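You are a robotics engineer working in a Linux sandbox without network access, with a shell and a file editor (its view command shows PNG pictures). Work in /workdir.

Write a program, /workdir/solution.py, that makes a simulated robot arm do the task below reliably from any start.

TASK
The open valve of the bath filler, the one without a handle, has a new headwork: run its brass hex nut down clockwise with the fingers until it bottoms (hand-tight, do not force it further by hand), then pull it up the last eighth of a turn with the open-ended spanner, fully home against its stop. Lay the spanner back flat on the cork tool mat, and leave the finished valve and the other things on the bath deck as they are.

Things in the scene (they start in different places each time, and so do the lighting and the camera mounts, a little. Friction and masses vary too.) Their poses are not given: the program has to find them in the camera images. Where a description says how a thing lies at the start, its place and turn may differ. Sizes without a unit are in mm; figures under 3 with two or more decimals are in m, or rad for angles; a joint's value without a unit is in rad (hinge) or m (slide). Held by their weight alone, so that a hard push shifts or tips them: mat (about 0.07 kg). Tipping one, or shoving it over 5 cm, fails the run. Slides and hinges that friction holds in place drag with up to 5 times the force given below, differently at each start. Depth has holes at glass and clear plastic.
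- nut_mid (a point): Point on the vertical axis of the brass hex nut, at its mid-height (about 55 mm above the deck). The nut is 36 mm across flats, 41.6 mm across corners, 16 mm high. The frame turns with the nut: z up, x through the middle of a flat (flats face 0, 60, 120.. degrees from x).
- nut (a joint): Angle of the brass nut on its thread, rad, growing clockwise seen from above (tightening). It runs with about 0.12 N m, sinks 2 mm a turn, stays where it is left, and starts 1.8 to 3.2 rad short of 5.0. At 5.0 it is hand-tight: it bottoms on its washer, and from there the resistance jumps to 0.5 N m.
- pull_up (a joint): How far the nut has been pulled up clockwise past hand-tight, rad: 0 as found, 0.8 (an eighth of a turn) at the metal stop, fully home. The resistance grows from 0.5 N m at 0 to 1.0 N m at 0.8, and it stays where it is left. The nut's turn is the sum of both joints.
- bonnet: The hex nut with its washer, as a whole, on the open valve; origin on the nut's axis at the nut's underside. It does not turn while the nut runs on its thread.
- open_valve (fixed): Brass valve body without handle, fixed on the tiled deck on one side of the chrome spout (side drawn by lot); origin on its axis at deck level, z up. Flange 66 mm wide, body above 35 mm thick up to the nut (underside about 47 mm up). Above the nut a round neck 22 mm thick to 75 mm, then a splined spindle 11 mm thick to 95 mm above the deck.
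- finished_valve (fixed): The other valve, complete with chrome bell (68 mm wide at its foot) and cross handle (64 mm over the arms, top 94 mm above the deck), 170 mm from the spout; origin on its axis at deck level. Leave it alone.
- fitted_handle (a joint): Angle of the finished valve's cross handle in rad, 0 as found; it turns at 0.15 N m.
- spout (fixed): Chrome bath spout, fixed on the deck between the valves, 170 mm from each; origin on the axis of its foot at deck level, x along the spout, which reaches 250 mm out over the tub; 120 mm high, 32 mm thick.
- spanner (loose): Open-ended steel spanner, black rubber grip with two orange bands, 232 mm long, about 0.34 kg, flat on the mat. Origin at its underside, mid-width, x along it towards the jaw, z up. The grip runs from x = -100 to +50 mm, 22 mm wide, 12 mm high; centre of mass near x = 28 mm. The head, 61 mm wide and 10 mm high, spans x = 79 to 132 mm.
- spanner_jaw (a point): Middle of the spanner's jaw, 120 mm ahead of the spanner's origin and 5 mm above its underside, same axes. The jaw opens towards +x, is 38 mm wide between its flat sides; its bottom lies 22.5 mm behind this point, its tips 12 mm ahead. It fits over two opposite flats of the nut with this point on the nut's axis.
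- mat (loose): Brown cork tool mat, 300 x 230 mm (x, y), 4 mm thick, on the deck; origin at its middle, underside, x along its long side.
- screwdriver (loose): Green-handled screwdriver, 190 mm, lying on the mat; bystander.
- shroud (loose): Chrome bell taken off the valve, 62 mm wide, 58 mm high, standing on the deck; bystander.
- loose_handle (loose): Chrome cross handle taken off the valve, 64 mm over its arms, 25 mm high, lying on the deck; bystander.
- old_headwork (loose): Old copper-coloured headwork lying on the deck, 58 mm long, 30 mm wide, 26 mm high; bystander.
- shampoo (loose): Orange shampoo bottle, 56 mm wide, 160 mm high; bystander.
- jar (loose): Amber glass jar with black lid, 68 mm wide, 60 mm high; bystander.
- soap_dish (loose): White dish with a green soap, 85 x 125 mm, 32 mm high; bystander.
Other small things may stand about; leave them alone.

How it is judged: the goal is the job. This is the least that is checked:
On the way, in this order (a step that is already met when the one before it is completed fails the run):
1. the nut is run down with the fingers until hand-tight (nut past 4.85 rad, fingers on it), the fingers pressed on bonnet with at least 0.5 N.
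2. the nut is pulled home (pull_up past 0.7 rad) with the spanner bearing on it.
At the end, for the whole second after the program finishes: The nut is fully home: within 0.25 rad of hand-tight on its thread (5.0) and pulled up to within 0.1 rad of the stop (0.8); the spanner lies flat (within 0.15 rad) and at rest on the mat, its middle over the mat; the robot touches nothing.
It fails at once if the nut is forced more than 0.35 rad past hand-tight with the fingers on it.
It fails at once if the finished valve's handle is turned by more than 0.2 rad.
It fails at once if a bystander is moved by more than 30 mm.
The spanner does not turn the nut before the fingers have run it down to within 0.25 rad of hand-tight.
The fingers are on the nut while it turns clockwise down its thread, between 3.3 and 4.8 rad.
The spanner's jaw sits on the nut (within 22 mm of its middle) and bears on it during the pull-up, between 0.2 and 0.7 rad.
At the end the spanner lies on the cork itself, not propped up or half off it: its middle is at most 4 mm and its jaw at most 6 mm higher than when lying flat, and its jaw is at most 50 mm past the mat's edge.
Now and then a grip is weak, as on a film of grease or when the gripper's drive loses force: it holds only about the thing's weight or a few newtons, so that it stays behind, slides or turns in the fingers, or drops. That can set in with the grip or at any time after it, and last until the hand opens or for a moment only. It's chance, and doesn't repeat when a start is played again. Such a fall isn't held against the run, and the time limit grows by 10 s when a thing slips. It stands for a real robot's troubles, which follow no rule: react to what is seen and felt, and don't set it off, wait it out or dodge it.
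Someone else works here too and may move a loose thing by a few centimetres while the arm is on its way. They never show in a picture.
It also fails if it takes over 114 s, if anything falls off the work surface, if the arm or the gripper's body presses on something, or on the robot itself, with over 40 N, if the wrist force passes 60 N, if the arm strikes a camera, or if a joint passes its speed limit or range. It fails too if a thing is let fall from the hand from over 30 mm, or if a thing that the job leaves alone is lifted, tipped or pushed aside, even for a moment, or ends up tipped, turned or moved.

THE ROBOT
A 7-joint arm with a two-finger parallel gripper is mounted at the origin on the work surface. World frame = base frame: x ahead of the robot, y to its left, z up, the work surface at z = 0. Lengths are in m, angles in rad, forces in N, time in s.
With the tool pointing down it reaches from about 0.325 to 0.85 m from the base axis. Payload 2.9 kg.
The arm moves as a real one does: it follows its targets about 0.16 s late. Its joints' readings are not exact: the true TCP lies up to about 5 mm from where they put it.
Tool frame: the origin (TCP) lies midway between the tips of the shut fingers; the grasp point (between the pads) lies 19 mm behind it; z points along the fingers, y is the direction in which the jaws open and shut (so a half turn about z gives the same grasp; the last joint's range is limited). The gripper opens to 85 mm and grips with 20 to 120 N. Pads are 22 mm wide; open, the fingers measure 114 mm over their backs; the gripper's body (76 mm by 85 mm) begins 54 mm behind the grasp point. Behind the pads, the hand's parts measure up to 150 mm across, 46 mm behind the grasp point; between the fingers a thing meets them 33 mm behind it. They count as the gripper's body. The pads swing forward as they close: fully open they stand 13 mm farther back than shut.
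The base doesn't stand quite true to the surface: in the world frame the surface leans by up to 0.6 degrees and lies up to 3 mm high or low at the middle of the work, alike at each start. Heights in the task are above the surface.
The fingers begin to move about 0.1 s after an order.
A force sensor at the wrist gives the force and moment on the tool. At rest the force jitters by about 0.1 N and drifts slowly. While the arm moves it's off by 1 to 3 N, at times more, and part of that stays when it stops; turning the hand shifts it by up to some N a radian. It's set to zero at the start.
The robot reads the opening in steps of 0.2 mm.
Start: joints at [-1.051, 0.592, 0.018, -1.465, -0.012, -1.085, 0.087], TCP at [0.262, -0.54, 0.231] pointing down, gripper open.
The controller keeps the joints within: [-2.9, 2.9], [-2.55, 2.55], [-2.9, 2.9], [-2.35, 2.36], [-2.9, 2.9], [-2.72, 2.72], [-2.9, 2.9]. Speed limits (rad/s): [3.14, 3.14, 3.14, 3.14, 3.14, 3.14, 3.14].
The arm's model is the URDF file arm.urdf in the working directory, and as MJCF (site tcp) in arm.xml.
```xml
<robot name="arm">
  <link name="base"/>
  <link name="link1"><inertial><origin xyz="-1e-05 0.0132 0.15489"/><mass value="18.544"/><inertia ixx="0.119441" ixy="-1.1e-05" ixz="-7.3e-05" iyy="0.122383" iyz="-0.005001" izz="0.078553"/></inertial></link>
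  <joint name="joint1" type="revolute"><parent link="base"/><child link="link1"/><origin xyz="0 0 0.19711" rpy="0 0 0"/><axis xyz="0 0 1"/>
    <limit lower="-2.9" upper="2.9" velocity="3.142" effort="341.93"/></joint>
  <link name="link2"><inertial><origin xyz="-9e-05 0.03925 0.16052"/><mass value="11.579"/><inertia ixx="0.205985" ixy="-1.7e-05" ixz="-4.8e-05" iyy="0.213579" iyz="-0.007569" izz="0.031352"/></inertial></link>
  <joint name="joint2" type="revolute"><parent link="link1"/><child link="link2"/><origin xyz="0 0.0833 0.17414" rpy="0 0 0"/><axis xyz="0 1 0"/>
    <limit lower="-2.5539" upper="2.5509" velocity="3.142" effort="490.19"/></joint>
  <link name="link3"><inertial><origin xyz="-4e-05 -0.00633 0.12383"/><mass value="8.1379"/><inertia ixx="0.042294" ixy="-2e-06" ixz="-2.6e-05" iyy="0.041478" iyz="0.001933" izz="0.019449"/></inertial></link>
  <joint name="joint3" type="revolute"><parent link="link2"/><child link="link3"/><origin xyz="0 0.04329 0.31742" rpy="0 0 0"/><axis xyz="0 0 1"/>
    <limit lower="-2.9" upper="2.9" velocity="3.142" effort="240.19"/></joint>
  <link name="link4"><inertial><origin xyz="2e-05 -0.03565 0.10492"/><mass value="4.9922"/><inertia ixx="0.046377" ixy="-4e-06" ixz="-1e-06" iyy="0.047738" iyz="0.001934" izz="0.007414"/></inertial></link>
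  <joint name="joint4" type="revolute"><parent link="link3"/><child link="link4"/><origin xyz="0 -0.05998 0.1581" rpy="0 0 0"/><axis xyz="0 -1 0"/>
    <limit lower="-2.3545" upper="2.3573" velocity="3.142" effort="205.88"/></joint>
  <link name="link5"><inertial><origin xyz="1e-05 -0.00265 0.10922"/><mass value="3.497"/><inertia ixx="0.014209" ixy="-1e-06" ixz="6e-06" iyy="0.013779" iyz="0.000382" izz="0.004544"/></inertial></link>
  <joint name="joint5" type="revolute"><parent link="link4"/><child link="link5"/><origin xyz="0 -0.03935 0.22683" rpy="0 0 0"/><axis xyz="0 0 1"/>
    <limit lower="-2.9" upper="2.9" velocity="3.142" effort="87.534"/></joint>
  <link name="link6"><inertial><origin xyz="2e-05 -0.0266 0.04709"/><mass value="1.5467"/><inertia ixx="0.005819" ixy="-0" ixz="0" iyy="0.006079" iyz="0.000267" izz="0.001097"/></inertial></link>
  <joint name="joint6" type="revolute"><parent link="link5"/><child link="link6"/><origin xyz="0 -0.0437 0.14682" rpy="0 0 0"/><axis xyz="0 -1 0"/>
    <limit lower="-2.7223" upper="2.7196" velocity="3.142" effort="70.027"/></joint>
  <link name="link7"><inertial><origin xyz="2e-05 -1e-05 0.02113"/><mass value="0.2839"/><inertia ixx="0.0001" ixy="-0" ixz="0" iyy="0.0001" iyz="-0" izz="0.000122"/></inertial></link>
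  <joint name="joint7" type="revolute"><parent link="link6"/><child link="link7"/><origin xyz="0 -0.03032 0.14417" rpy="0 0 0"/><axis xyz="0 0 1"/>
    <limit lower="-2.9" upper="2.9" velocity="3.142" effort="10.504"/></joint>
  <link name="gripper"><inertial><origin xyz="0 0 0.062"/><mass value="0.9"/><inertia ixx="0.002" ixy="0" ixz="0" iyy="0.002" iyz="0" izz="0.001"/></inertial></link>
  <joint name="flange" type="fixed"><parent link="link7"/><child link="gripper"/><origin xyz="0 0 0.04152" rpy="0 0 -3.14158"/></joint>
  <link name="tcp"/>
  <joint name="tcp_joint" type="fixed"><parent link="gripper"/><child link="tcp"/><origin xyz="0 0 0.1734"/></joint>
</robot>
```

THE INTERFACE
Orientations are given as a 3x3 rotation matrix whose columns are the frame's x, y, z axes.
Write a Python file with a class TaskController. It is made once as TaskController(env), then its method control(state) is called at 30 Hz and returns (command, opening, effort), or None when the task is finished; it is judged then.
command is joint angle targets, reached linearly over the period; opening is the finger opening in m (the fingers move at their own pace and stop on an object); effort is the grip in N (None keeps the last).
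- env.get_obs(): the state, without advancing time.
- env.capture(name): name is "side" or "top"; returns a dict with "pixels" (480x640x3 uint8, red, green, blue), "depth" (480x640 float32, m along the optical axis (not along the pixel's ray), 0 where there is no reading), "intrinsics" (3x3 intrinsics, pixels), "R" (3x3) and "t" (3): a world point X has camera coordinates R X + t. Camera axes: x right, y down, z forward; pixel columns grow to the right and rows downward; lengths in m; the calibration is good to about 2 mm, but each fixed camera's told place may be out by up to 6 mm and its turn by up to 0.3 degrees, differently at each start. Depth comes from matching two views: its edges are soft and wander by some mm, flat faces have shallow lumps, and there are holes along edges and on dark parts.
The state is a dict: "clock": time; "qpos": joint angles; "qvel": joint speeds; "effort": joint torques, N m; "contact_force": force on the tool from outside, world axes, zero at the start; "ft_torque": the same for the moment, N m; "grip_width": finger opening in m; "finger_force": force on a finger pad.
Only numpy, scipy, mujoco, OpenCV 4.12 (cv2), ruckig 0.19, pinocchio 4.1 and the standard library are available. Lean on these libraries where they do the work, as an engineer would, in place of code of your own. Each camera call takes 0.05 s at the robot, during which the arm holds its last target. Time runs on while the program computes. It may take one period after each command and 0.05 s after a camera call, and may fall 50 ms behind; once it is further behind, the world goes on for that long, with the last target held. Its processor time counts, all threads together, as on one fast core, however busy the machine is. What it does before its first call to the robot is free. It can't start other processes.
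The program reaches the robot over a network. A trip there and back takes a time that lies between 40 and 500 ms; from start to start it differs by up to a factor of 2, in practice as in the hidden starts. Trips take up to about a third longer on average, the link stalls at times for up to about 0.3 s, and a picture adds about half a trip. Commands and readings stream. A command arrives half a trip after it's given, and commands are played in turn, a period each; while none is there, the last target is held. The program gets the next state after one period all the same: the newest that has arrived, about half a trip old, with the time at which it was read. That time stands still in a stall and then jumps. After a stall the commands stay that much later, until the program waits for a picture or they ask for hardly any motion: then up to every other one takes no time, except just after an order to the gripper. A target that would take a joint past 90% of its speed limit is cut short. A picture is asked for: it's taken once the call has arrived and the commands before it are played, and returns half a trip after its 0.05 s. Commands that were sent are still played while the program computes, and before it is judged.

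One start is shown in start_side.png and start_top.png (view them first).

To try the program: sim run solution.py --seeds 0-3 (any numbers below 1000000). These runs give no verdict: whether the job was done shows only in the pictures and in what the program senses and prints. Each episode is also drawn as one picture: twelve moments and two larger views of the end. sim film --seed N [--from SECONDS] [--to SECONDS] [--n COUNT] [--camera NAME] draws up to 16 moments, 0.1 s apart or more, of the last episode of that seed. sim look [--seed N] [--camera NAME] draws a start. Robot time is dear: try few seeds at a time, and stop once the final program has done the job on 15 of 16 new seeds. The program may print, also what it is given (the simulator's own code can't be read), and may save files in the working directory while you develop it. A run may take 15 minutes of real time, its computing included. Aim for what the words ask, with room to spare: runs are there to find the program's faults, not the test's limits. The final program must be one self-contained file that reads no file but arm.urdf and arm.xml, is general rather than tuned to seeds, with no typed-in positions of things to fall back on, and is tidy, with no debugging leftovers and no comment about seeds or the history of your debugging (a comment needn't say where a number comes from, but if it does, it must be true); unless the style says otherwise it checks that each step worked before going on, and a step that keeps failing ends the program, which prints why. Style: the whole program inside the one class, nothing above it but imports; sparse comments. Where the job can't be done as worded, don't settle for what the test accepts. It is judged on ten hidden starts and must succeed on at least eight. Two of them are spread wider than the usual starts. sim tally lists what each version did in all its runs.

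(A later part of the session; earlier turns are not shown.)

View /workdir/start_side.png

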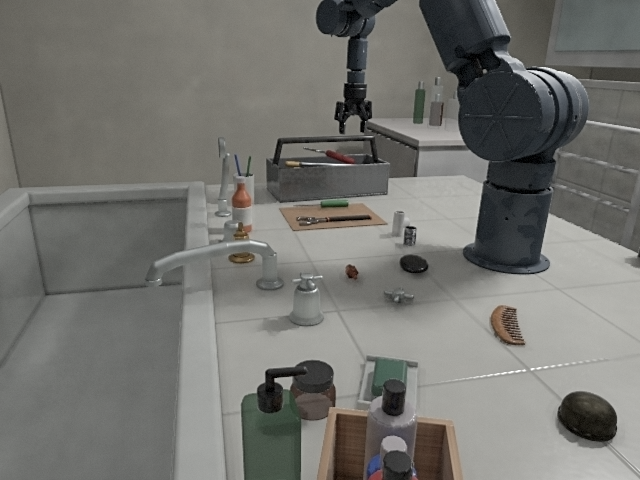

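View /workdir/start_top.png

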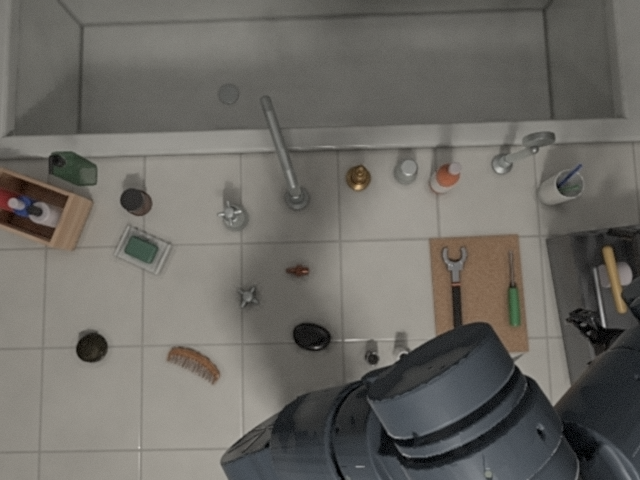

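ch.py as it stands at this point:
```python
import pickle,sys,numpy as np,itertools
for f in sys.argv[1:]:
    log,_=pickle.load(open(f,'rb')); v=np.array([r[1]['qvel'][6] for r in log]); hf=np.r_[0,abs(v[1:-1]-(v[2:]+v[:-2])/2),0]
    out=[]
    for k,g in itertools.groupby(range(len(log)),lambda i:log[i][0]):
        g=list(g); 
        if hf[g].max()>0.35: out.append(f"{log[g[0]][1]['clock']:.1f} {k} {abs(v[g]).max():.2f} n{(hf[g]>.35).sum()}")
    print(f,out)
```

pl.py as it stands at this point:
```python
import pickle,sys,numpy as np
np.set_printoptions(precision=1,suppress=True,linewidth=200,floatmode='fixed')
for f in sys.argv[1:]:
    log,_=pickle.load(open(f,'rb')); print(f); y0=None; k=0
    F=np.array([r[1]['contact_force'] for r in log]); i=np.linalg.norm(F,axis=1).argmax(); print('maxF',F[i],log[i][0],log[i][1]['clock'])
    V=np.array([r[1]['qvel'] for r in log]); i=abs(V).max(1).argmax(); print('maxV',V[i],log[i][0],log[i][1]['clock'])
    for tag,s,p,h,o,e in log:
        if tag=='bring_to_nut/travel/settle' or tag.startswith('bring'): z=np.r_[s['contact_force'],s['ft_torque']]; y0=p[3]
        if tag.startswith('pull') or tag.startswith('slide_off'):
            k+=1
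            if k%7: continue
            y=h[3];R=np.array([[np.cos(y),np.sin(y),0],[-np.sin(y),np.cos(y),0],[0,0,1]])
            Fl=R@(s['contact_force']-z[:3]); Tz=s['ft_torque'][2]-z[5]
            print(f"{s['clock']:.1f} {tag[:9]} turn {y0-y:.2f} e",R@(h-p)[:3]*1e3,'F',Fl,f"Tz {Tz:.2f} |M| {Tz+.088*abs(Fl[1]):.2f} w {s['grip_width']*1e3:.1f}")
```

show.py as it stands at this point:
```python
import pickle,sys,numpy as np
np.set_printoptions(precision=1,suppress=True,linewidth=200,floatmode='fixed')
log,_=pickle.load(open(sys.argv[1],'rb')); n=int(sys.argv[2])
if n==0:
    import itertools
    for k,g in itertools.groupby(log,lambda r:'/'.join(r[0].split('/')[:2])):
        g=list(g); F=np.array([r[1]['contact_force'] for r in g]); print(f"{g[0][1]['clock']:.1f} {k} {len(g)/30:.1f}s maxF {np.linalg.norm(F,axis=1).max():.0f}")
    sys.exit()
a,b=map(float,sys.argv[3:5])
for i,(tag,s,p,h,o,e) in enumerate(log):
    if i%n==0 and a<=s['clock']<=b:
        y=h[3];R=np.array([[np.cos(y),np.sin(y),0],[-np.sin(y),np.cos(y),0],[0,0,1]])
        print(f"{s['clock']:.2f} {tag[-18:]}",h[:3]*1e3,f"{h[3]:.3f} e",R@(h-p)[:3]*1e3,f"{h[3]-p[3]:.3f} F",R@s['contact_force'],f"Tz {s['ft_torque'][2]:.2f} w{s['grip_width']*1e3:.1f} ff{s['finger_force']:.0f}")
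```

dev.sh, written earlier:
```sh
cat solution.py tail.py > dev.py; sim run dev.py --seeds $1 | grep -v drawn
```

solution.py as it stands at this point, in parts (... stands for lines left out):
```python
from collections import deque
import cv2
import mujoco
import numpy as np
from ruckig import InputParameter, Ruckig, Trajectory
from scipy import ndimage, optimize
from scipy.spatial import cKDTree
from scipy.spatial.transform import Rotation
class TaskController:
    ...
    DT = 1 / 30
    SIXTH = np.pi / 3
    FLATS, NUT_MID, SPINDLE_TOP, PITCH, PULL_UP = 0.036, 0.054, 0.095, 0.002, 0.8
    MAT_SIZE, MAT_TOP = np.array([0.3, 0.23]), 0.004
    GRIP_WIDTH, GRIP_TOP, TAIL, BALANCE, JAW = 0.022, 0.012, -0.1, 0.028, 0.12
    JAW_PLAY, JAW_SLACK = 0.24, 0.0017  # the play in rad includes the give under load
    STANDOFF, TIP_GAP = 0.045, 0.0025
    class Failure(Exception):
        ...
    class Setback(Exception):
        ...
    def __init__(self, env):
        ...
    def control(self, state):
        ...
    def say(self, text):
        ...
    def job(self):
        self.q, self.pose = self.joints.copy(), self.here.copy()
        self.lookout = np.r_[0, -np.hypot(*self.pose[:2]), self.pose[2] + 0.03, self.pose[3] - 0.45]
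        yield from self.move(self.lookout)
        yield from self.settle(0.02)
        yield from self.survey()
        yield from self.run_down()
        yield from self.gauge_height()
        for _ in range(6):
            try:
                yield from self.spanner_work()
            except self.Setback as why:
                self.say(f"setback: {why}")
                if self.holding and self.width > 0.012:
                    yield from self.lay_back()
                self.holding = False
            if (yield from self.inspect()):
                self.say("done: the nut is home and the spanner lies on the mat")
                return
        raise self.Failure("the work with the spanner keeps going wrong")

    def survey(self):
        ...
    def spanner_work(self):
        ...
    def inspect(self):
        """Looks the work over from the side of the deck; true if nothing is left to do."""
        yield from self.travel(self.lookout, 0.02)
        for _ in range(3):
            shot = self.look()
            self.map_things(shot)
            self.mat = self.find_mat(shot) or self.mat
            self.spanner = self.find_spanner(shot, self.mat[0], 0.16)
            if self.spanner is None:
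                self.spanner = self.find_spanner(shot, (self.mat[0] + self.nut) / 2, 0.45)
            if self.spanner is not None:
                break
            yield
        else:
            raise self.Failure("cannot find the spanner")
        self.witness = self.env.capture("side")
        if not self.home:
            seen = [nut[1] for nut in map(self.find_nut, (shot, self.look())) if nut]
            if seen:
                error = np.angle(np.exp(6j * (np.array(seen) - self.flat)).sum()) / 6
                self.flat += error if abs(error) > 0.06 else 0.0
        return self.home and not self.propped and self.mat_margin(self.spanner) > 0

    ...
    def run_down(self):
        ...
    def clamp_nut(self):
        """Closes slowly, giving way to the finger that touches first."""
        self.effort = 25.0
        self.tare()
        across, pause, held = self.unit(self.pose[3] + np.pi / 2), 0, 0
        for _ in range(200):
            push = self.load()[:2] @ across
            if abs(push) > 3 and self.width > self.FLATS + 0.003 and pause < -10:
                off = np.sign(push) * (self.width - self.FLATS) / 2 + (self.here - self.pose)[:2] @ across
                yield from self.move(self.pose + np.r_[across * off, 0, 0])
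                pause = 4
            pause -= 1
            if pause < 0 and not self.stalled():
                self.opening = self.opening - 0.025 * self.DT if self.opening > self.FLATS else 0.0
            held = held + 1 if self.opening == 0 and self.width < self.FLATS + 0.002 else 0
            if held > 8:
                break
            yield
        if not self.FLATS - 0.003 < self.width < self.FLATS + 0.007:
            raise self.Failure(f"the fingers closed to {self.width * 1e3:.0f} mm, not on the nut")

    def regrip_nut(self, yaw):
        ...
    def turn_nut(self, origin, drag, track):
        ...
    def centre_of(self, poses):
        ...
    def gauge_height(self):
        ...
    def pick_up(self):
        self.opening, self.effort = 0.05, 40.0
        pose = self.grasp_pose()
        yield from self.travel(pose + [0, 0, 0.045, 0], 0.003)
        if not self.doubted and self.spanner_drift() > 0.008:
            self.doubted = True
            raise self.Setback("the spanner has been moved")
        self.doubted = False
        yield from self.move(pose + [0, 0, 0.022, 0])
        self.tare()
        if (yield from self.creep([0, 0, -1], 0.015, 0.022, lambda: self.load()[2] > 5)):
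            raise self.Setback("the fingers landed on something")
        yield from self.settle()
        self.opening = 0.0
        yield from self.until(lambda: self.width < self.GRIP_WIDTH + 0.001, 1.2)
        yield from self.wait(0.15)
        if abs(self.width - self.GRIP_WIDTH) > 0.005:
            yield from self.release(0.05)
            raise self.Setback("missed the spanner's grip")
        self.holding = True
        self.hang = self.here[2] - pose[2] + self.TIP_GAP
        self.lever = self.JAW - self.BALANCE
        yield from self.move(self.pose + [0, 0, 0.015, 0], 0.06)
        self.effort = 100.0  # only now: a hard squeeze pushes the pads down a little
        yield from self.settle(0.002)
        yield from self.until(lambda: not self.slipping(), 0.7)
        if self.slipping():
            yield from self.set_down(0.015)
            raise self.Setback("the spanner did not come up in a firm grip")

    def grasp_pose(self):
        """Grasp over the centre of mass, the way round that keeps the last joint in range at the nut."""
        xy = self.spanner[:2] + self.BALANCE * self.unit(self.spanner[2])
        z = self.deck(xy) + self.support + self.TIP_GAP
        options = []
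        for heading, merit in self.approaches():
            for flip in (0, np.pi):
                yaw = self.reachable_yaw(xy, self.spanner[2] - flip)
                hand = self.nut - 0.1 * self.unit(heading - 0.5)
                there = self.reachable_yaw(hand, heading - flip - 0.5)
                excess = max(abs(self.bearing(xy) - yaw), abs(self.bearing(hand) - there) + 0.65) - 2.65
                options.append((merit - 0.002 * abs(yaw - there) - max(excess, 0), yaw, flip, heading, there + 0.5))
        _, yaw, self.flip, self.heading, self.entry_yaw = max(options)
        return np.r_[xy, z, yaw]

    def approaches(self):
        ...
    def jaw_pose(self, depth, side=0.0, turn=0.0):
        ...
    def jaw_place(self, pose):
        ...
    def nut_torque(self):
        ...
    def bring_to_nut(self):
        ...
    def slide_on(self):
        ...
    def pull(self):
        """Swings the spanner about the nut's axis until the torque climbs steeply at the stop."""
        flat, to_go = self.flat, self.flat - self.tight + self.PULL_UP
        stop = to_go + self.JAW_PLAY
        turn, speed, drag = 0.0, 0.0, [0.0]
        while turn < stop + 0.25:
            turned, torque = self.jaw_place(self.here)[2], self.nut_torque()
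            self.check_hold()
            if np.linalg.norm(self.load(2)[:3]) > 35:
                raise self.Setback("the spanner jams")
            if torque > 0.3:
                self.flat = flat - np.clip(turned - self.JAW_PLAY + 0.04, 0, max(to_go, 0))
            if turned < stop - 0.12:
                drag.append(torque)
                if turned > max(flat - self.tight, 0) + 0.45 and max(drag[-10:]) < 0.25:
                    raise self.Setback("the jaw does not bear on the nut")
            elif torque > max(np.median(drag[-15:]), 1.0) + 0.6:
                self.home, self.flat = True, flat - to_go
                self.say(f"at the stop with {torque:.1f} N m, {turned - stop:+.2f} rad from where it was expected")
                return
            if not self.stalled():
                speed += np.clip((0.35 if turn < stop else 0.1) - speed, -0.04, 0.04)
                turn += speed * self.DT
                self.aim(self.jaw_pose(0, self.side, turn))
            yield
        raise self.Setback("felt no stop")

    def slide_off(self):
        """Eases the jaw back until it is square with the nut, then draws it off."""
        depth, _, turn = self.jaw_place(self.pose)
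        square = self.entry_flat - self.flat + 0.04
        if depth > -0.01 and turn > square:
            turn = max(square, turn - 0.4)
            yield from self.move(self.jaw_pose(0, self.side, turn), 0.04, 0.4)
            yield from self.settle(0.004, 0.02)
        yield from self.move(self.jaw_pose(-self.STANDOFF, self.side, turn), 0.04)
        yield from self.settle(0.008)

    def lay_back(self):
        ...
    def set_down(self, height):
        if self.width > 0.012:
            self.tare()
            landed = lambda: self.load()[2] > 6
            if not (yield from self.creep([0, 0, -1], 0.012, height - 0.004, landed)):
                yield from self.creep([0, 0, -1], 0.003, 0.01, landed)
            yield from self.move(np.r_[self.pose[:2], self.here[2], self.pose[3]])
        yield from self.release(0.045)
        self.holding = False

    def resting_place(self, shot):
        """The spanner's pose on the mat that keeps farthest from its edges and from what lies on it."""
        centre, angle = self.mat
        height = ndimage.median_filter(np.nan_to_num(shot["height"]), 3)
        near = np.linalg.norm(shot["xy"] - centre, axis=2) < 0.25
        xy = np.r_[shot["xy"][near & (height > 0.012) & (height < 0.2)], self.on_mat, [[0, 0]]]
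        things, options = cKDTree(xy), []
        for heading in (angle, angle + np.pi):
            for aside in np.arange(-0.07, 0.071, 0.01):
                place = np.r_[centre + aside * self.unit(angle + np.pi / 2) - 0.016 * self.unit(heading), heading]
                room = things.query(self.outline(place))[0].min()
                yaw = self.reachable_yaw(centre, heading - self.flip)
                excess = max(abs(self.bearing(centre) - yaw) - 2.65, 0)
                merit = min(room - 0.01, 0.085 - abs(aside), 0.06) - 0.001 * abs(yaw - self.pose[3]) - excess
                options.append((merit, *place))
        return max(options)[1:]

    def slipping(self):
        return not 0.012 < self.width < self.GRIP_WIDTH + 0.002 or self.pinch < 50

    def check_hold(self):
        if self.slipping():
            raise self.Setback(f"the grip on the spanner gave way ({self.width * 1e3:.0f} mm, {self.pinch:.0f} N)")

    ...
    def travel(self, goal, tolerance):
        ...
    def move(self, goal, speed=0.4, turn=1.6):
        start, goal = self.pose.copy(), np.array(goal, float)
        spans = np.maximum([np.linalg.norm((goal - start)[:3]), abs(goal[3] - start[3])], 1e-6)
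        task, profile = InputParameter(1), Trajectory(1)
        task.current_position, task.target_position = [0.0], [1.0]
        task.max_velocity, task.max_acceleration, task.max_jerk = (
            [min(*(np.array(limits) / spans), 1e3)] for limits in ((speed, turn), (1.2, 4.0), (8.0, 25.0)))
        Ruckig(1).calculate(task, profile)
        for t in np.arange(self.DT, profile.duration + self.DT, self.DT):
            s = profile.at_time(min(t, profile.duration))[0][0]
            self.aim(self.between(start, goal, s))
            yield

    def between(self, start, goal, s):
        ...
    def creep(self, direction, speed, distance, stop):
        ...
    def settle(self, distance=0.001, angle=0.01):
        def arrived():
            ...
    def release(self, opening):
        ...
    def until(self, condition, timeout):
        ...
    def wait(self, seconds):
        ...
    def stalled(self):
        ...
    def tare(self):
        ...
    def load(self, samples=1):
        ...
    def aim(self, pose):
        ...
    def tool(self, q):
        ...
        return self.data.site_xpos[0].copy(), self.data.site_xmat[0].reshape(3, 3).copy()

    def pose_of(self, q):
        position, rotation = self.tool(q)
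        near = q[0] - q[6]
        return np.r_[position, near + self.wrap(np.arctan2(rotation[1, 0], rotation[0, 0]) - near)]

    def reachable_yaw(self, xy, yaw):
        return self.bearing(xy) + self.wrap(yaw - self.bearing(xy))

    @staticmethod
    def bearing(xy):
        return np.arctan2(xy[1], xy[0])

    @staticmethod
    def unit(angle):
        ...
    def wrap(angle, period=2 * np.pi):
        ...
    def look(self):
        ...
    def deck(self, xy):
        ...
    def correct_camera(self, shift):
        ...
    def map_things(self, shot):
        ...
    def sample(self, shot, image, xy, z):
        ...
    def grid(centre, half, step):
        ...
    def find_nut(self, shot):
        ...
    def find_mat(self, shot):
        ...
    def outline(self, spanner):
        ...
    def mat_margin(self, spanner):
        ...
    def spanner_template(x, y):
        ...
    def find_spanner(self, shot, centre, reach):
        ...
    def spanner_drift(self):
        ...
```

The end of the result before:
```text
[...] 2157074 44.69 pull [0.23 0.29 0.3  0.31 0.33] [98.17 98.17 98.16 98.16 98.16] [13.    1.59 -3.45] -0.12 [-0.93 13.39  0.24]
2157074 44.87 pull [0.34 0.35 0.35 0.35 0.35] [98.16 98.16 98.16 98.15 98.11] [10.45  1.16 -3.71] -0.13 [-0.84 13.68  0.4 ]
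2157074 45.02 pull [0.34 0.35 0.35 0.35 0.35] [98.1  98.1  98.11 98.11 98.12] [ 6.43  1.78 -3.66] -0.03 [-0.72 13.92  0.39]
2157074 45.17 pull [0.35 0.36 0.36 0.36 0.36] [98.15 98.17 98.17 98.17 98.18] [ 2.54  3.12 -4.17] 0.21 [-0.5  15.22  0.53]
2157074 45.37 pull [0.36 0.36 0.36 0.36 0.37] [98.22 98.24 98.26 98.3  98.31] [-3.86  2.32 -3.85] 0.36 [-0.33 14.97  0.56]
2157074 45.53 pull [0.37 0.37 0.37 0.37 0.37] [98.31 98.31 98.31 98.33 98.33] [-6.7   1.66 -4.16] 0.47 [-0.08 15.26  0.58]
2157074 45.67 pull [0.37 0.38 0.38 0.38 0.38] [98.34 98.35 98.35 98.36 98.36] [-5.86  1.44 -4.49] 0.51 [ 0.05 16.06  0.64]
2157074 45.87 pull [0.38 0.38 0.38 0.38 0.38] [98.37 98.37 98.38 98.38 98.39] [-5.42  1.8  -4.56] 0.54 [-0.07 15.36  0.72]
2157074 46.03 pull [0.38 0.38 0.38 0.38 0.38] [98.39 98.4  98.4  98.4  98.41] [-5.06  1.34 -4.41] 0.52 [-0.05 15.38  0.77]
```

```bash
cd /workdir; for FL in 0 np.pi; do cat solution.py tail.py | sed "s/self.effort = 100.0 .*/pass/; s/self.pinch < 50/self.pinch < 20/; s/for flip in (0, np.pi)/for flip in ($FL,)/" > ex.py; cat >> ex.py <<'E'
    def spanner_work(self):
        yield from self.pick_up()
        yield from self.bring_to_nut()
        for eff in (40,65,90,120):
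            self.effort=eff; yield from self.wait(0.6); t0=len(self.log)
            yield from self.move(self.jaw_pose(-0.002),0.02,0.3)
            yield from self.move(self.jaw_pose(0,0,0.17),0.02,0.2); t1=len(self.log)
            yield from self.move(self.jaw_pose(0,0.001,0.04),0.02,0.2)
            yield from self.move(self.jaw_pose(-0.035,0.001,0.04),0.04); yield from self.move(self.jaw_pose(-0.035,0,0)); yield from self.wait(0.4)
            v=np.array([r[1]['qvel'][6] for r in self.log[t0:]])
            self.say(f'eff {eff} w {self.width:.4f} max {abs(v[:t1-t0+12]).max():.2f} {abs(v[t1-t0+12:]).max():.2f} n {(abs(v)>0.5).sum()} flip {self.flip} j7 {self.q[6]:.2f}')
        raise self.Failure('end')
E
sim run ex.py --seeds 5 | grep -v -e drawn -e shift; done
```

```text
seed 5: stopped at 54.98 s: joint 7 passed its speed limit (54.98 s, 0.12 s of it while the program computed)
  peaks (forces smoothed over 0.04 s; joint_speed as a share of its limit): {'wrist_N': 12.71, 'joint_speed': 1.35}
  printed:
    [  1.4 s] spanner [ 0.4245 -0.2329  6.1213] fit [1.    0.015]
    [ 18.1 s] hand-tight after 1.85 rad
    [ 26.5 s] drift (np.float32(0.992344), np.float32(0.992344), array([0, 0]))
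    [ 40.8 s] eff 40 w 0.0205 max 0.25 0.24 n 0 flip 0 j7 0.59
    [ 46.9 s] eff 65 w 0.0195 max 0.28 0.26 n 0 flip 0 j7 0.59
    [ 52.9 s] eff 90 w 0.0186 max 0.61 0.72 n 14 flip 0 j7 0.59
1 run
seed 5: ran (27.92 s, 0.16 s of it while the program computed)
  peaks (forces smoothed over 0.04 s; joint_speed as a share of its limit): {'wrist_N': 13.73, 'joint_speed': 0.49}
  printed:
    [  1.4 s] spanner [ 0.4245 -0.2329  6.1213] fit [1.    0.015]
    [ 18.1 s] hand-tight after 1.85 rad
    [ 26.4 s] giving up: the pose [ 0.456 -0.233  0.144 -3.271] is out of reach
    data/r_2191194.pkl
1 run
```

```bash
cd /workdir; cat > ed.py <<'E'
s=open('solution.py').read()
def rep(a,b):
    global s
    assert s.count(a)==1,(s.count(a),a); s=s.replace(a,b)
def span(a,b,new):
    global s
    i=s.index(a); j=s.index(b,i); s=s[:i]+new+s[j:]
def save(): open('solution.py','w').write(s)
E
python - <<'E'
exec(open('ed.py').read())
rep("self.opening, self.effort = 0.05, 40.0","self.opening, self.effort = 0.05, 50.0  # a much harder grip makes the wrist chatter on the nut")
span("        self.effort = 100.0","        if self.slipping():\n            yield from self.set_down","        yield from self.settle(0.002)\n")
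rep("self.pinch < 50","self.pinch < 25")
rep('''        self.lookout = np.r_[0, -np.hypot(*self.pose[:2]), self.pose[2] + 0.03, self.pose[3] - 0.45]
        yield from self.move(self.lookout)
''','''        self.lookout = np.r_[0, -np.hypot(*self.pose[:2]), self.pose[2] + 0.03]
        yield from self.move(self.lookout_pose())
''')
rep("self.travel(self.lookout, 0.02)","self.travel(self.lookout_pose(), 0.02)")
rep('''    # By hand
''','''    def lookout_pose(self):
        """Where the arm hides nothing of the deck from the camera above."""
        return np.r_[self.lookout, self.pose[3] + self.bearing(self.lookout) - self.bearing(self.pose)]

    # By hand
''')
span("        across, pause, held =","        if not self.FLATS - 0.003",'''        across, held, shifts = self.unit(self.pose[3] + np.pi / 2), 0, 0
        for _ in range(200):
            push = self.load()[:2] @ across
            if abs(push) > 3 and self.width > self.FLATS + 0.004 and shifts < 2:
                shifts += 1
                off = np.sign(push) * (self.width - self.FLATS) / 2 + (self.here - self.pose)[:2] @ across
                self.opening = self.width + 0.002
                yield from self.move(self.pose + np.r_[across * off, 0, 0])
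                yield from self.wait(0.4)
                yield from self.settle(0.0015)
                self.opening = self.FLATS + 0.006
            if not self.stalled():
                self.opening = self.opening - 0.025 * self.DT if self.opening > self.FLATS else 0.0
            held = held + 1 if self.opening == 0 and self.pinch > 10 else 0
            if held > 6:
                break
            yield
''')
rep("for _ in range(200):\n            push","for _ in range(110):\n            push")
span("                hand = self.nut - 0.1 * self.unit(heading - 0.5)","        return np.r_[xy, z, yaw]",'''                hands = [self.nut - 0.1 * self.unit(heading - turn) for turn in (0, 0.65, 1.3)]
                entry = self.reachable_yaw(hands[1], heading - flip - 0.65) + 0.65
                excess = self.excess(xy, yaw) + self.excess(hands[0], entry) + self.excess(hands[2], entry - 1.3)
                options.append((merit - 0.002 * abs(yaw - entry) - excess, yaw, flip, heading, entry))
        _, yaw, self.flip, self.heading, self.entry_yaw = max(options)
''')
rep('''                excess = max(abs(self.bearing(centre) - yaw) - 2.65, 0)
                merit = min(room - 0.01, 0.085 - abs(aside), 0.06) - 0.001 * abs(yaw - self.pose[3]) - excess
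                options.append((merit, *place))''','''                merit = min(room - 0.01, 0.085 - abs(aside), 0.06) - 0.001 * abs(yaw - self.pose[3])
                options.append((merit - self.excess(centre, yaw), *place))''')
rep('''    def reachable_yaw(self, xy, yaw):
        return self.bearing(xy) + self.wrap(yaw - self.bearing(xy))
''','''    def last_joint(self, xy, yaw):
        """Roughly the last joint's angle in a pose."""
        return self.bearing(xy) - yaw + 0.11

    def reachable_yaw(self, xy, yaw):
        angle = self.last_joint(xy, yaw)
        return yaw + angle - self.wrap(angle)

    def excess(self, xy, yaw):
        return max(abs(self.last_joint(xy, yaw)) - 2.7, 0)
''')
rep("abs(goal[3] - start[3])], 1e-6)","abs(twist)], 1e-6)")
rep("        spans = np.maximum(","        twist = self.last_joint(goal, goal[3]) - self.last_joint(start, start[3])\n        spans = np.maximum(")
rep("turn=1.6","turn=2.0")
rep("height - 0.004, landed","height - 0.006, landed")
rep('''0.003, 0.01, landed)
            yield from self.move(np.r_[self.pose[:2], self.here[2], self.pose[3]])''','''0.003, 0.012, landed)
            self.aim(np.r_[self.pose[:2], self.here[2], self.pose[3]])''')
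rep("turn, speed, drag = 0.0, 0.0, [0.0]","turn, speed, drag = 0.0, 0.0, [0.0]\n        seat, trim = np.array([0.001, self.side]), np.zeros(2)")
rep("turned, torque = self.jaw_place(self.here)[2], self.nut_torque()","(*place, turned), torque = self.jaw_place(self.here), self.nut_torque()")
rep("max(np.median(drag[-15:]), 1.0) + 0.6","max(np.median(drag[-15:]), 0.85) + 0.4")
rep("                self.aim(self.jaw_pose(0, self.side, turn))\n","                trim = np.clip(trim + 0.8 * (seat - place) * self.DT, -0.004, 0.004)\n                self.aim(self.jaw_pose(*(seat + trim), turn))\n")
rep("self.flat + 0.04\n","self.flat + 0.06\n")
span("        if not self.home:\n            seen =","        return self.home and",'''        seen = [nut[1] for nut in map(self.find_nut, (shot, self.look())) if nut]
        error = np.angle(np.exp(6j * (np.array(seen) - self.flat)).sum()) / 6
        if error > 0.14 or (abs(error) > 0.06 and not self.home):
            self.say(f"the nut stands {error:+.2f} rad from where it was believed")
            self.flat, self.home = self.flat + error, False
''')
save()
E
sh dev.sh 3-6 | tee out.txt | grep -v -e shift -e drift; python ch.py $(grep -o 'data/r.*pkl' out.txt)
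```

```text
seed 3: ran (69.86 s, 0.25 s of it while the program computed)
  peaks (forces smoothed over 0.04 s; joint_speed as a share of its limit): {'wrist_N': 27.67, 'joint_speed': 0.64}
  printed:
    [  1.3 s] spanner [ 0.39   -0.2546  0.2742] fit [0.969 0.014]
    [ 25.9 s] hand-tight after 2.44 rad
    [ 47.0 s] jaw on the nut, 87 mm from the hand
    [ 51.6 s] at the stop with 1.3 N m, +0.12 rad from where it was expected
    [ 66.5 s] spanner [ 0.4066 -0.279   3.1604] fit [0.939 0.015]
    [ 66.5 s] seen turn past tight 0.75 believed 0.80 margin 0.030
    [ 66.5 s] done: the nut is home and the spanner lies on the mat
    data/r_2207430.pkl
seed 4: ran (80.28 s, 0.34 s of it while the program computed)
  peaks (forces smoothed over 0.04 s; joint_speed as a share of its limit): {'wrist_N': 19.92, 'joint_speed': 0.57}
  printed:
    [  1.3 s] spanner [ 0.4688 -0.3356  2.9665] fit [0.971 0.015]
    [ 23.3 s] hand-tight after 2.13 rad
    [ 36.3 s] setback: the spanner did not come up in a firm grip
    [ 39.9 s] spanner [ 0.472  -0.3319  2.9512] fit [0.955 0.014]
    [ 39.9 s] seen turn past tight 0.04 believed 0.08 margin 0.021
    [ 58.5 s] jaw on the nut, 86 mm from the hand
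    [ 63.1 s] at the stop with 1.3 N m, +0.11 rad from where it was expected
    [ 77.0 s] spanner [ 0.4301 -0.3631  0.0842] fit [0.969 0.016]
    [ 77.0 s] seen turn past tight 0.77 believed 0.80 margin 0.032
    [ 77.0 s] done: the nut is home and the spanner lies on the mat
    data/r_2210034.pkl
seed 5: ran (60.93 s, 0.32 s of it while the program computed)
  peaks (forces smoothed over 0.04 s; joint_speed as a share of its limit): {'wrist_N': 20.74, 'joint_speed': 0.53}
  printed:
    [  1.4 s] spanner [ 0.4245 -0.2329  6.1213] fit [1.    0.015]
    [ 18.2 s] hand-tight after 1.85 rad
    [ 39.4 s] jaw on the nut, 89 mm from the hand
    [ 43.4 s] at the stop with 1.3 N m, +0.05 rad from where it was expected
    [ 57.8 s] spanner [ 0.4179 -0.179  -0.0085] fit [0.998 0.015]
    [ 57.8 s] seen turn past tight 0.81 believed 0.80 margin 0.023
    [ 57.8 s] done: the nut is home and the spanner lies on the mat
    data/r_2206032.pkl
seed 6: ran (64.44 s, 0.22 s of it while the program computed)
  peaks (forces smoothed over 0.04 s; joint_speed as a share of its limit): {'wrist_N': 19.98, 'joint_speed': 0.53}
  printed:
    [  1.2 s] spanner [ 0.4361 -0.2221  6.1366] fit [0.892 0.015]
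    [ 20.1 s] hand-tight after 1.85 rad
    [ 43.0 s] jaw on the nut, 86 mm from the hand
    [ 47.2 s] at the stop with 1.3 N m, +0.07 rad from where it was expected
    [ 61.7 s] spanner [ 0.4225 -0.1537  6.2167] fit [0.846 0.015]
    [ 61.7 s] seen turn past tight 0.82 believed 0.80 margin 0.022
    [ 61.7 s] done: the nut is home and the spanner lies on the mat
    data/r_2206515.pkl
4 run
data/r_2207430.pkl []
data/r_2210034.pkl []
data/r_2206032.pkl []
data/r_2206515.pkl []
```

```bash
cd /workdir; python pl.py data/r_2207430.pkl data/r_2206515.pkl; python show.py data/r_2210034.pkl 3 32.5 36.5; python show.py data/r_2207430.pkl 0
```

```bash
cd /workdir; cp $(ls -t pics/film_*_6.png | head -1) m.png
```

View /workdir/m.png

```text
data/r_2207430.pkl
maxF [  5.8  -7.9 -26.0] run_down/release 26.025
maxV [-0.3 -0.1 -0.0 -0.1 -0.0  0.1  2.0] lay_back/travel/move 58.05
47.5 pull turn 0.00 e [ 1.1 -2.8 -0.3] F [-11.7  -0.6   3.6] Tz -0.06 |M| -0.01 w 20.2
47.8 pull turn -0.00 e [ 0.7 -9.7 -0.3] F [-11.7  -0.8   3.6] Tz -0.07 |M| 0.01 w 20.2
48.0 pull turn 0.04 e [ -0.0 -13.7  -1.7] F [-3.2 -0.9  2.4] Tz -0.05 |M| 0.02 w 20.2
48.3 pull turn 0.12 e [ -1.7 -12.9  -5.1] F [ 0.8 -1.4  2.4] Tz -0.09 |M| 0.03 w 20.2
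48.5 pull turn 0.20 e [ -1.6 -13.8  -4.4] F [ 1.3 -4.0  1.2] Tz 0.17 |M| 0.52 w 20.2
48.7 pull turn 0.27 e [ -1.7 -15.1  -4.3] F [ 0.7 -3.6  1.4] Tz 0.24 |M| 0.56 w 20.2
48.9 pull turn 0.35 e [ -1.9 -15.3  -4.3] F [ 0.6 -4.1  1.3] Tz 0.25 |M| 0.61 w 20.2
49.2 pull turn 0.44 e [ -1.9 -15.2  -4.2] F [ 0.7 -4.7  1.6] Tz 0.29 |M| 0.70 w 20.2
49.4 pull turn 0.52 e [ -1.9 -15.0  -4.2] F [ 0.9 -4.5  1.5] Tz 0.29 |M| 0.69 w 20.2
49.7 pull turn 0.60 e [ -1.9 -15.4  -4.1] F [ 1.0 -5.2  1.5] Tz 0.32 |M| 0.77 w 20.2
49.9 pull turn 0.68 e [ -2.0 -16.0  -4.1] F [ 0.8 -5.4  1.2] Tz 0.32 |M| 0.80 w 20.2
50.1 pull turn 0.76 e [ -2.0 -16.2  -4.1] F [ 1.2 -5.7  0.9] Tz 0.35 |M| 0.86 w 20.2
50.4 pull turn 0.85 e [ -1.8 -14.7  -4.1] F [ 1.3 -5.6  1.1] Tz 0.36 |M| 0.85 w 20.2
50.6 pull turn 0.92 e [ -1.4 -11.1  -4.1] F [ 1.2 -6.0  1.8] Tz 0.37 |M| 0.90 w 20.2
50.8 pull turn 0.99 e [-1.1 -6.5 -4.1] F [ 2.1 -7.0  1.4] Tz 0.35 |M| 0.97 w 20.2
51.0 pull turn 1.02 e [-1.6 -6.4 -4.2] F [ 1.2 -6.9  1.8] Tz 0.40 |M| 1.01 w 20.2
51.3 pull turn 1.04 e [-2.1 -6.7 -4.2] F [ 0.8 -7.4  1.6] Tz 0.44 |M| 1.10 w 20.2
51.5 pull turn 1.07 e [-2.6 -7.0 -4.2] F [ 0.7 -8.2  1.8] Tz 0.47 |M| 1.19 w 20.2
51.8 slide_off turn 1.09 e [-3.1 -2.9 -4.2] F [ 0.5 -8.6  2.0] Tz 0.53 |M| 1.28 w 20.2
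52.0 slide_off turn 1.11 e [-4.3  6.2 -4.3] F [ 0.3 -8.3  2.0] Tz 0.49 |M| 1.22 w 20.2
52.2 slide_off turn 1.10 e [-4.8 13.1 -4.2] F [  0.7 -11.3   2.0] Tz 0.08 |M| 1.07 w 20.2
52.4 slide_off turn 1.03 e [-4.0 17.3 -4.3] F [ -2.6 -11.0   2.4] Tz -0.71 |M| 0.26 w 20.2
52.7 slide_off turn 0.95 e [-1.5 17.6 -4.3] F [ -0.9 -10.3   1.5] Tz -0.81 |M| 0.10 w 20.2
52.9 slide_off turn 0.87 e [-0.4 11.1 -4.2] F [-1.0 -9.5  2.4] Tz -0.78 |M| 0.05 w 20.2
53.1 slide_off turn 0.80 e [-0.3  4.8 -4.2] F [-1.3 -8.1  2.0] Tz -0.72 |M| -0.00 w 20.2
53.4 slide_off turn 0.78 e [-0.5  3.4 -4.2] F [-0.9 -8.0  1.9] Tz -0.76 |M| -0.05 w 20.2
53.6 slide_off turn 0.78 e [-0.5  3.4 -4.2] F [-1.3 -8.1  1.8] Tz -0.76 |M| -0.05 w 20.2
53.8 slide_off turn 0.78 e [-0.5  3.4 -4.2] F [-1.2 -8.2  2.0] Tz -0.73 |M| -0.01 w 20.2
54.0 slide_off turn 0.78 e [ 7.3  3.5 -4.2] F [-1.4 -8.0  1.7] Tz -0.76 |M| -0.06 w 20.2
54.3 slide_off turn 0.78 e [16.5  3.6 -4.3] F [ 1.9 -8.7  1.8] Tz -0.76 |M| 0.00 w 20.2
54.5 slide_off turn 0.78 e [20.2  3.5 -3.9] F [ 1.3 -8.1  1.8] Tz -0.70 |M| 0.01 w 20.2
54.8 slide_off turn 0.78 e [20.7  3.7 -3.6] F [ 2.1 -6.3  2.5] Tz -0.70 |M| -0.14 w 20.2
55.0 slide_off turn 0.77 e [19.5  4.7 -3.9] F [-1.0  0.1  2.1] Tz 0.01 |M| 0.02 w 20.2
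55.2 slide_off turn 0.78 e [10.2  2.2 -1.4] F [0.6 0.6 2.1] Tz -0.03 |M| 0.02 w 20.2
data/r_2206515.pkl
maxF [-3.0  3.7 20.5] lay_back/set_down/release 58.6
maxV [ 0.0 -0.0  0.0  0.0  0.0  0.0 -1.7] run_down/move 10.225
43.5 pull turn -0.00 e [ 1.1 -3.4 -1.0] F [-11.9   1.8   3.3] Tz 0.09 |M| 0.24 w 19.8
43.6 pull turn -0.00 e [ 0.9 -8.2 -1.0] F [-12.0   2.2   3.1] Tz 0.09 |M| 0.29 w 19.8
44.0 pull turn 0.04 e [  0.7 -15.1  -1.0] F [-11.9   3.7   1.8] Tz 0.42 |M| 0.75 w 19.8
44.2 pull turn 0.09 e [  0.5 -17.7  -0.7] F [-10.0   4.1   1.2] Tz 0.48 |M| 0.85 w 19.8
44.4 pull turn 0.17 e [  0.6 -18.2  -0.7] F [-10.1   3.3   1.5] Tz 0.50 |M| 0.78 w 19.8
44.6 pull turn 0.25 e [  0.8 -19.4  -1.0] F [-9.2  0.7  1.3] Tz 0.60 |M| 0.66 w 19.8
44.9 pull turn 0.33 e [  1.0 -19.3  -1.2] F [-9.5 -1.1  1.9] Tz 0.52 |M| 0.62 w 19.8
45.1 pull turn 0.40 e [  1.1 -20.1  -1.3] F [-9.5 -2.0  1.6] Tz 0.46 |M| 0.64 w 19.8
45.4 pull turn 0.50 e [  1.5 -19.1  -1.5] F [-10.0  -3.9   1.6] Tz 0.40 |M| 0.74 w 19.8
45.6 pull turn 0.58 e [  1.7 -19.1  -1.7] F [-9.9 -4.4  2.5] Tz 0.33 |M| 0.71 w 19.8
45.8 pull turn 0.66 e [  1.9 -19.3  -1.9] F [-9.7 -5.7  2.6] Tz 0.27 |M| 0.77 w 19.8
46.0 pull turn 0.74 e [  2.1 -19.5  -2.0] F [-9.8 -6.9  2.2] Tz 0.21 |M| 0.81 w 19.8
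46.3 pull turn 0.82 e [  2.3 -19.1  -2.2] F [-7.1 -8.0  2.5] Tz 0.15 |M| 0.86 w 19.8
46.5 pull turn 0.90 e [  3.2 -14.7  -2.3] F [-2.6 -8.8  2.3] Tz 0.16 |M| 0.93 w 19.8
46.8 pull turn 0.97 e [  3.6 -10.7  -2.6] F [ 2.4 -9.3  2.2] Tz 0.17 |M| 0.98 w 19.8
47.0 pull turn 1.01 e [ 3.4 -9.9 -3.0] F [ 4.5 -9.4  2.4] Tz 0.32 |M| 1.14 w 19.8
47.2 slide_off turn 1.04 e [ 3.1 -9.2 -2.9] F [ 5.3 -9.3  2.3] Tz 0.32 |M| 1.14 w 19.8
47.5 slide_off turn 1.06 e [ 1.9 -1.0 -3.1] F [  6.9 -10.3   2.3] Tz 0.46 |M| 1.37 w 19.8
47.7 slide_off turn 1.07 e [-0.4  9.5 -3.1] F [ 7.4 -9.2  2.6] Tz 0.35 |M| 1.16 w 19.8
47.9 slide_off turn 1.01 e [-0.9 13.8 -6.0] F [-2.1 -2.5  5.0] Tz 0.17 |M| 0.39 w 19.8
47.9 slide_off turn 1.00 e [-1.5 18.2 -6.2] F [-2.3 -2.3  5.0] Tz 0.17 |M| 0.38 w 19.8
48.4 slide_off turn 0.86 e [ 1.8  7.0 -5.6] F [-7.7  2.2  4.6] Tz -0.02 |M| 0.17 w 19.8
48.6 slide_off turn 0.80 e [ 2.2  0.4 -5.9] F [-9.3  4.2  0.8] Tz 0.15 |M| 0.52 w 19.8
48.9 slide_off turn 0.78 e [ 2.2 -0.9 -5.8] F [-9.3  4.1  1.0] Tz 0.15 |M| 0.51 w 19.8
49.1 slide_off turn 0.78 e [ 2.2 -1.0 -5.8] F [-9.7  4.0  1.3] Tz 0.14 |M| 0.49 w 19.8
49.3 slide_off turn 0.78 e [ 4.7 -1.1 -5.8] F [-9.2  4.1  1.2] Tz 0.13 |M| 0.49 w 19.8
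49.5 slide_off turn 0.78 e [14.0 -1.3 -5.8] F [-9.3  4.0  1.1] Tz 0.14 |M| 0.49 w 19.8
49.8 slide_off turn 0.78 e [22.2 -1.5 -5.6] F [1.4 3.7 1.2] Tz 0.19 |M| 0.52 w 19.8
50.0 slide_off turn 0.78 e [17.8 -1.1 -2.2] F [1.0 2.3 0.9] Tz 0.04 |M| 0.24 w 19.8
50.3 slide_off turn 0.78 e [15.3  0.1 -0.2] F [0.5 2.1 1.0] Tz 0.03 |M| 0.22 w 19.8
50.5 slide_off turn 0.78 e [11.3 -0.2 -0.2] F [0.6 2.5 1.0] Tz 0.05 |M| 0.27 w 19.8
32.52 pick_up/creep [ 444.6 -329.6   33.7] -0.176 e [ 0.6 -0.7 11.0] -0.001 F [ 1.0 -0.6 -0.4] Tz 0.00 w50.1 ff0
32.58 pick_up/creep [ 443.0 -328.5   28.4] -0.176 e [-1.2  0.1  7.1] -0.001 F [ 1.1 -0.4 -0.2] Tz 0.01 w50.1 ff0
32.73 pick_up/creep [ 443.3 -328.8   25.4] -0.176 e [-0.8 -0.1  5.7] -0.000 F [ 1.6 -0.6  0.4] Tz -0.01 w50.1 ff0
32.83 pick_up/creep [ 444.6 -328.6   25.0] -0.175 e [0.4 0.3 6.8] 0.001 F [ 1.5 -0.3  0.8] Tz 0.00 w50.1 ff0
32.91 pick_up/creep [ 444.9 -328.9   24.3] -0.175 e [0.7 0.1 7.6] 0.000 F [ 1.1 -0.8  0.7] Tz 0.02 w50.1 ff0
33.02 pick_up/creep [ 444.8 -328.7   22.4] -0.175 e [0.6 0.2 7.2] 0.001 F [ 1.4 -0.4  0.4] Tz 0.02 w50.1 ff0
33.12 pick_up/creep [ 444.6 -328.8   20.9] -0.175 e [0.5 0.1 7.1] 0.000 F [ 1.4 -0.6  0.6] Tz 0.01 w50.1 ff0
33.23 pick_up/creep [ 444.8 -328.7   19.3] -0.175 e [0.6 0.2 7.1] 0.001 F [ 1.5 -0.6  0.5] Tz 0.01 w50.1 ff0
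33.33 pick_up/creep [ 444.7 -328.8   17.8] -0.175 e [0.6 0.1 7.1] 0.000 F [ 1.6 -0.4  0.6] Tz 0.01 w50.1 ff0
33.41 pick_up/creep [ 444.8 -328.7   16.5] -0.175 e [0.7 0.2 7.3] 0.000 F [ 1.4 -0.5  0.6] Tz 0.01 w50.1 ff0
33.52 pick_up/creep [ 444.6 -328.7   14.7] -0.175 e [0.5 0.2 7.0] 0.000 F [ 1.9 -0.6  0.6] Tz 0.01 w50.1 ff0
33.61 pick_up/creep [ 443.9 -328.1   13.2] -0.175 e [-0.4  0.6  7.0] 0.000 F [ 1.1 -0.5  0.3] Tz 0.02 w50.1 ff0
33.73 pick_up/settle [ 444.0 -328.2   11.5] -0.175 e [-0.2  0.5  6.3] 0.000 F [ 1.7 -0.3  0.6] Tz 0.03 w50.1 ff0
33.82 pick_up/settle [ 444.0 -328.2   10.1] -0.175 e [-0.2  0.5  4.9] 0.000 F [ 1.4 -0.6  0.5] Tz 0.01 w50.1 ff0
33.84 pick_up/settle [ 444.0 -328.2    9.8] -0.175 e [-0.2  0.5  4.5] 0.000 F [ 1.7 -0.3  0.5] Tz 0.02 w50.1 ff0
33.84 pick_up/settle [ 444.0 -328.2    9.8] -0.175 e [-0.2  0.5  4.5] 0.000 F [ 1.7 -0.3  0.5] Tz 0.02 w50.1 ff0
34.12 pick_up [ 444.0 -328.2    5.6] -0.175 e [-0.2  0.6  0.3] 0.000 F [ 1.5 -0.4  0.4] Tz 0.02 w50.1 ff0
34.23 pick_up [ 443.8 -328.1    4.9] -0.175 e [-0.4  0.6 -0.3] 0.000 F [ 1.6 -0.7  0.5] Tz 0.02 w50.1 ff0
34.33 pick_up [ 444.0 -328.2    4.9] -0.175 e [-0.2  0.6 -0.3] 0.000 F [ 1.6 -0.6  0.5] Tz 0.01 w50.1 ff0
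34.42 pick_up [ 444.0 -328.2    4.9] -0.175 e [-0.3  0.6 -0.3] 0.000 F [ 1.4 -0.6  0.6] Tz 0.02 w50.1 ff0
34.52 pick_up [ 444.0 -328.2    4.9] -0.175 e [-0.2  0.5 -0.3] 0.000 F [ 1.4 -0.5  0.5] Tz 0.01 w42.9 ff0
34.62 pick_up [ 444.0 -328.2    4.9] -0.175 e [-0.2  0.6 -0.3] 0.000 F [ 1.4 -0.6  0.6] Tz 0.02 w26.7 ff0
34.73 pick_up/wait [ 444.3 -328.6    5.3] -0.175 e [0.1 0.2 0.1] 0.001 F [ 0.2 -2.2  8.7] Tz 0.00 w20.0 ff49
34.79 pick_up/move [ 444.3 -328.7    5.3] -0.175 e [ 0.1  0.1 -0.3] 0.000 F [ 1.8 -0.4  7.1] Tz 0.02 w20.0 ff49
34.92 pick_up/move [ 444.2 -328.5    5.1] -0.175 e [ 0.0  0.3 -4.9] 0.000 F [ 2.3 -1.7  1.7] Tz 0.02 w21.1 ff19
35.01 pick_up/move [ 444.0 -328.4    5.0] -0.175 e [ -0.2   0.4 -11.1] 0.000 F [ 2.0 -1.8 -0.2] Tz 0.01 w21.5 ff11
35.12 pick_up/move [ 444.0 -328.4    5.0] -0.175 e [ -0.2   0.4 -15.0] 0.000 F [ 1.9 -1.4  0.5] Tz 0.01 w21.5 ff11
35.19 pick_up/settle [ 444.0 -328.4    5.0] -0.175 e [ -0.2   0.4 -15.3] 0.000 F [ 1.8 -1.7  0.3] Tz 0.03 w21.5 ff11
35.33 pick_up/settle [ 444.0 -328.4    5.0] -0.175 e [ -0.2   0.4 -15.3] 0.000 F [ 1.7 -1.5  0.2] Tz 0.01 w21.5 ff11
35.39 pick_up/settle [ 444.0 -328.3    5.4] -0.175 e [ -0.2   0.5 -14.8] 0.000 F [ 1.4 -1.5 -1.5] Tz 0.01 w21.5 ff11
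35.51 pick_up/settle [ 443.2 -328.1   12.6] -0.175 e [-1.0  0.5 -7.6] 0.000 F [ 0.9 -0.6  0.5] Tz 0.01 w21.5 ff4
35.62 p/set_down/release [ 444.6 -329.1   18.9] -0.175 e [ 0.6 -0.2 -1.3] 0.000 F [ 1.9 -0.5  1.0] Tz 0.02 w5.9 ff0
35.73 p/set_down/release [ 444.5 -328.9   20.0] -0.175 e [ 0.4 -0.1 -0.3] 0.000 F [ 1.5 -0.3  0.2] Tz 0.01 w0.0 ff0
35.81 p/set_down/release [ 444.0 -328.7   19.8] -0.175 e [-0.2  0.1 -0.4] 0.000 F [ 1.4 -0.6 -0.1] Tz 0.00 w0.0 ff0
35.92 p/set_down/release [ 443.9 -328.6   19.9] -0.174 e [-0.2  0.2 -0.3] 0.001 F [ 1.6 -0.5  0.1] Tz 0.01 w0.0 ff0
36.02 p/set_down/release [ 443.7 -328.6   19.9] -0.174 e [-0.5  0.1 -0.3] 0.001 F [ 1.4 -0.5  0.4] Tz -0.00 w2.5 ff0
36.11 p/set_down/release [ 443.7 -328.5   19.9] -0.173 e [-0.5  0.3 -0.4] 0.002 F [ 1.4 -0.2  0.6] Tz 0.02 w14.6 ff0
36.22 p/set_down/release [ 443.6 -328.5   19.9] -0.173 e [-0.6  0.2 -0.3] 0.002 F [ 1.4 -0.7  0.4] Tz 0.01 w30.8 ff0
36.29 nspect/travel/move [ 443.6 -328.4   19.9] -0.173 e [-0.6  0.3 -0.8] 0.002 F [ 1.5 -0.3  0.5] Tz 0.02 w42.0 ff0
36.42 nspect/travel/move [ 443.6 -328.4   19.9] -0.173 e [-0.6  0.2 -6.5] 0.002 F [ 1.5 -0.5  0.4] Tz 0.01 w44.9 ff0
36.48 nspect/travel/move [ 443.6 -328.4   19.9] -0.173 e [ -0.6   0.3 -23.5] 0.002 F [ 1.4 -0.5  0.5] Tz 0.01 w44.9 ff0
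0.0 move 1.2s maxF 3
1.0 settle 0.2s maxF 2
1.3 run_down/travel 2.8s maxF 4
5.1 run_down/move 1.0s maxF 2
6.1 run_down/settle 0.5s maxF 2
6.5 run_down/clamp_nut 3.4s maxF 25
9.9 run_down/release 0.5s maxF 3
10.4 run_down/move 1.2s maxF 2
11.6 run_down/settle 0.4s maxF 2
12.1 run_down/clamp_nut 4.0s maxF 11
16.0 run_down/regrip_nut 2.7s maxF 5
18.7 run_down/turn_nut 6.8s maxF 27
25.5 run_down/settle 0.4s maxF 28
25.9 run_down/release 0.5s maxF 28
26.4 gauge_height/move 0.6s maxF 1
27.1 gauge_height/settle 0.3s maxF 2
27.4 gauge_height 0.8s maxF 2
28.1 gauge_height/move 0.6s maxF 1
28.7 gauge_height/creep 3.3s maxF 2
32.0 pick_up/travel 2.7s maxF 12
34.7 pick_up/move 0.5s maxF 1
35.7 pick_up/creep 1.5s maxF 2
37.1 pick_up/settle 0.4s maxF 1
37.5 pick_up 0.6s maxF 1
38.1 pick_up/wait 0.1s maxF 24
38.2 pick_up/move 0.4s maxF 8
38.6 pick_up/settle 0.4s maxF 8
39.1 bring_to_nut/travel 2.7s maxF 6
41.8 slide_on/creep 5.2s maxF 7
47.0 slide_on/move 0.3s maxF 13
47.3 pull 4.2s maxF 13
51.6 slide_off/move 1.3s maxF 15
52.9 slide_off/settle 1.0s maxF 11
53.8 slide_off/move 1.3s maxF 11
55.1 slide_off/settle 0.2s maxF 4
55.3 lay_back/travel 3.9s maxF 5
59.7 lay_back/set_down 4.2s maxF 22
64.0 inspect/inspect 2.6s maxF 3
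66.5  0.0s maxF 2
```

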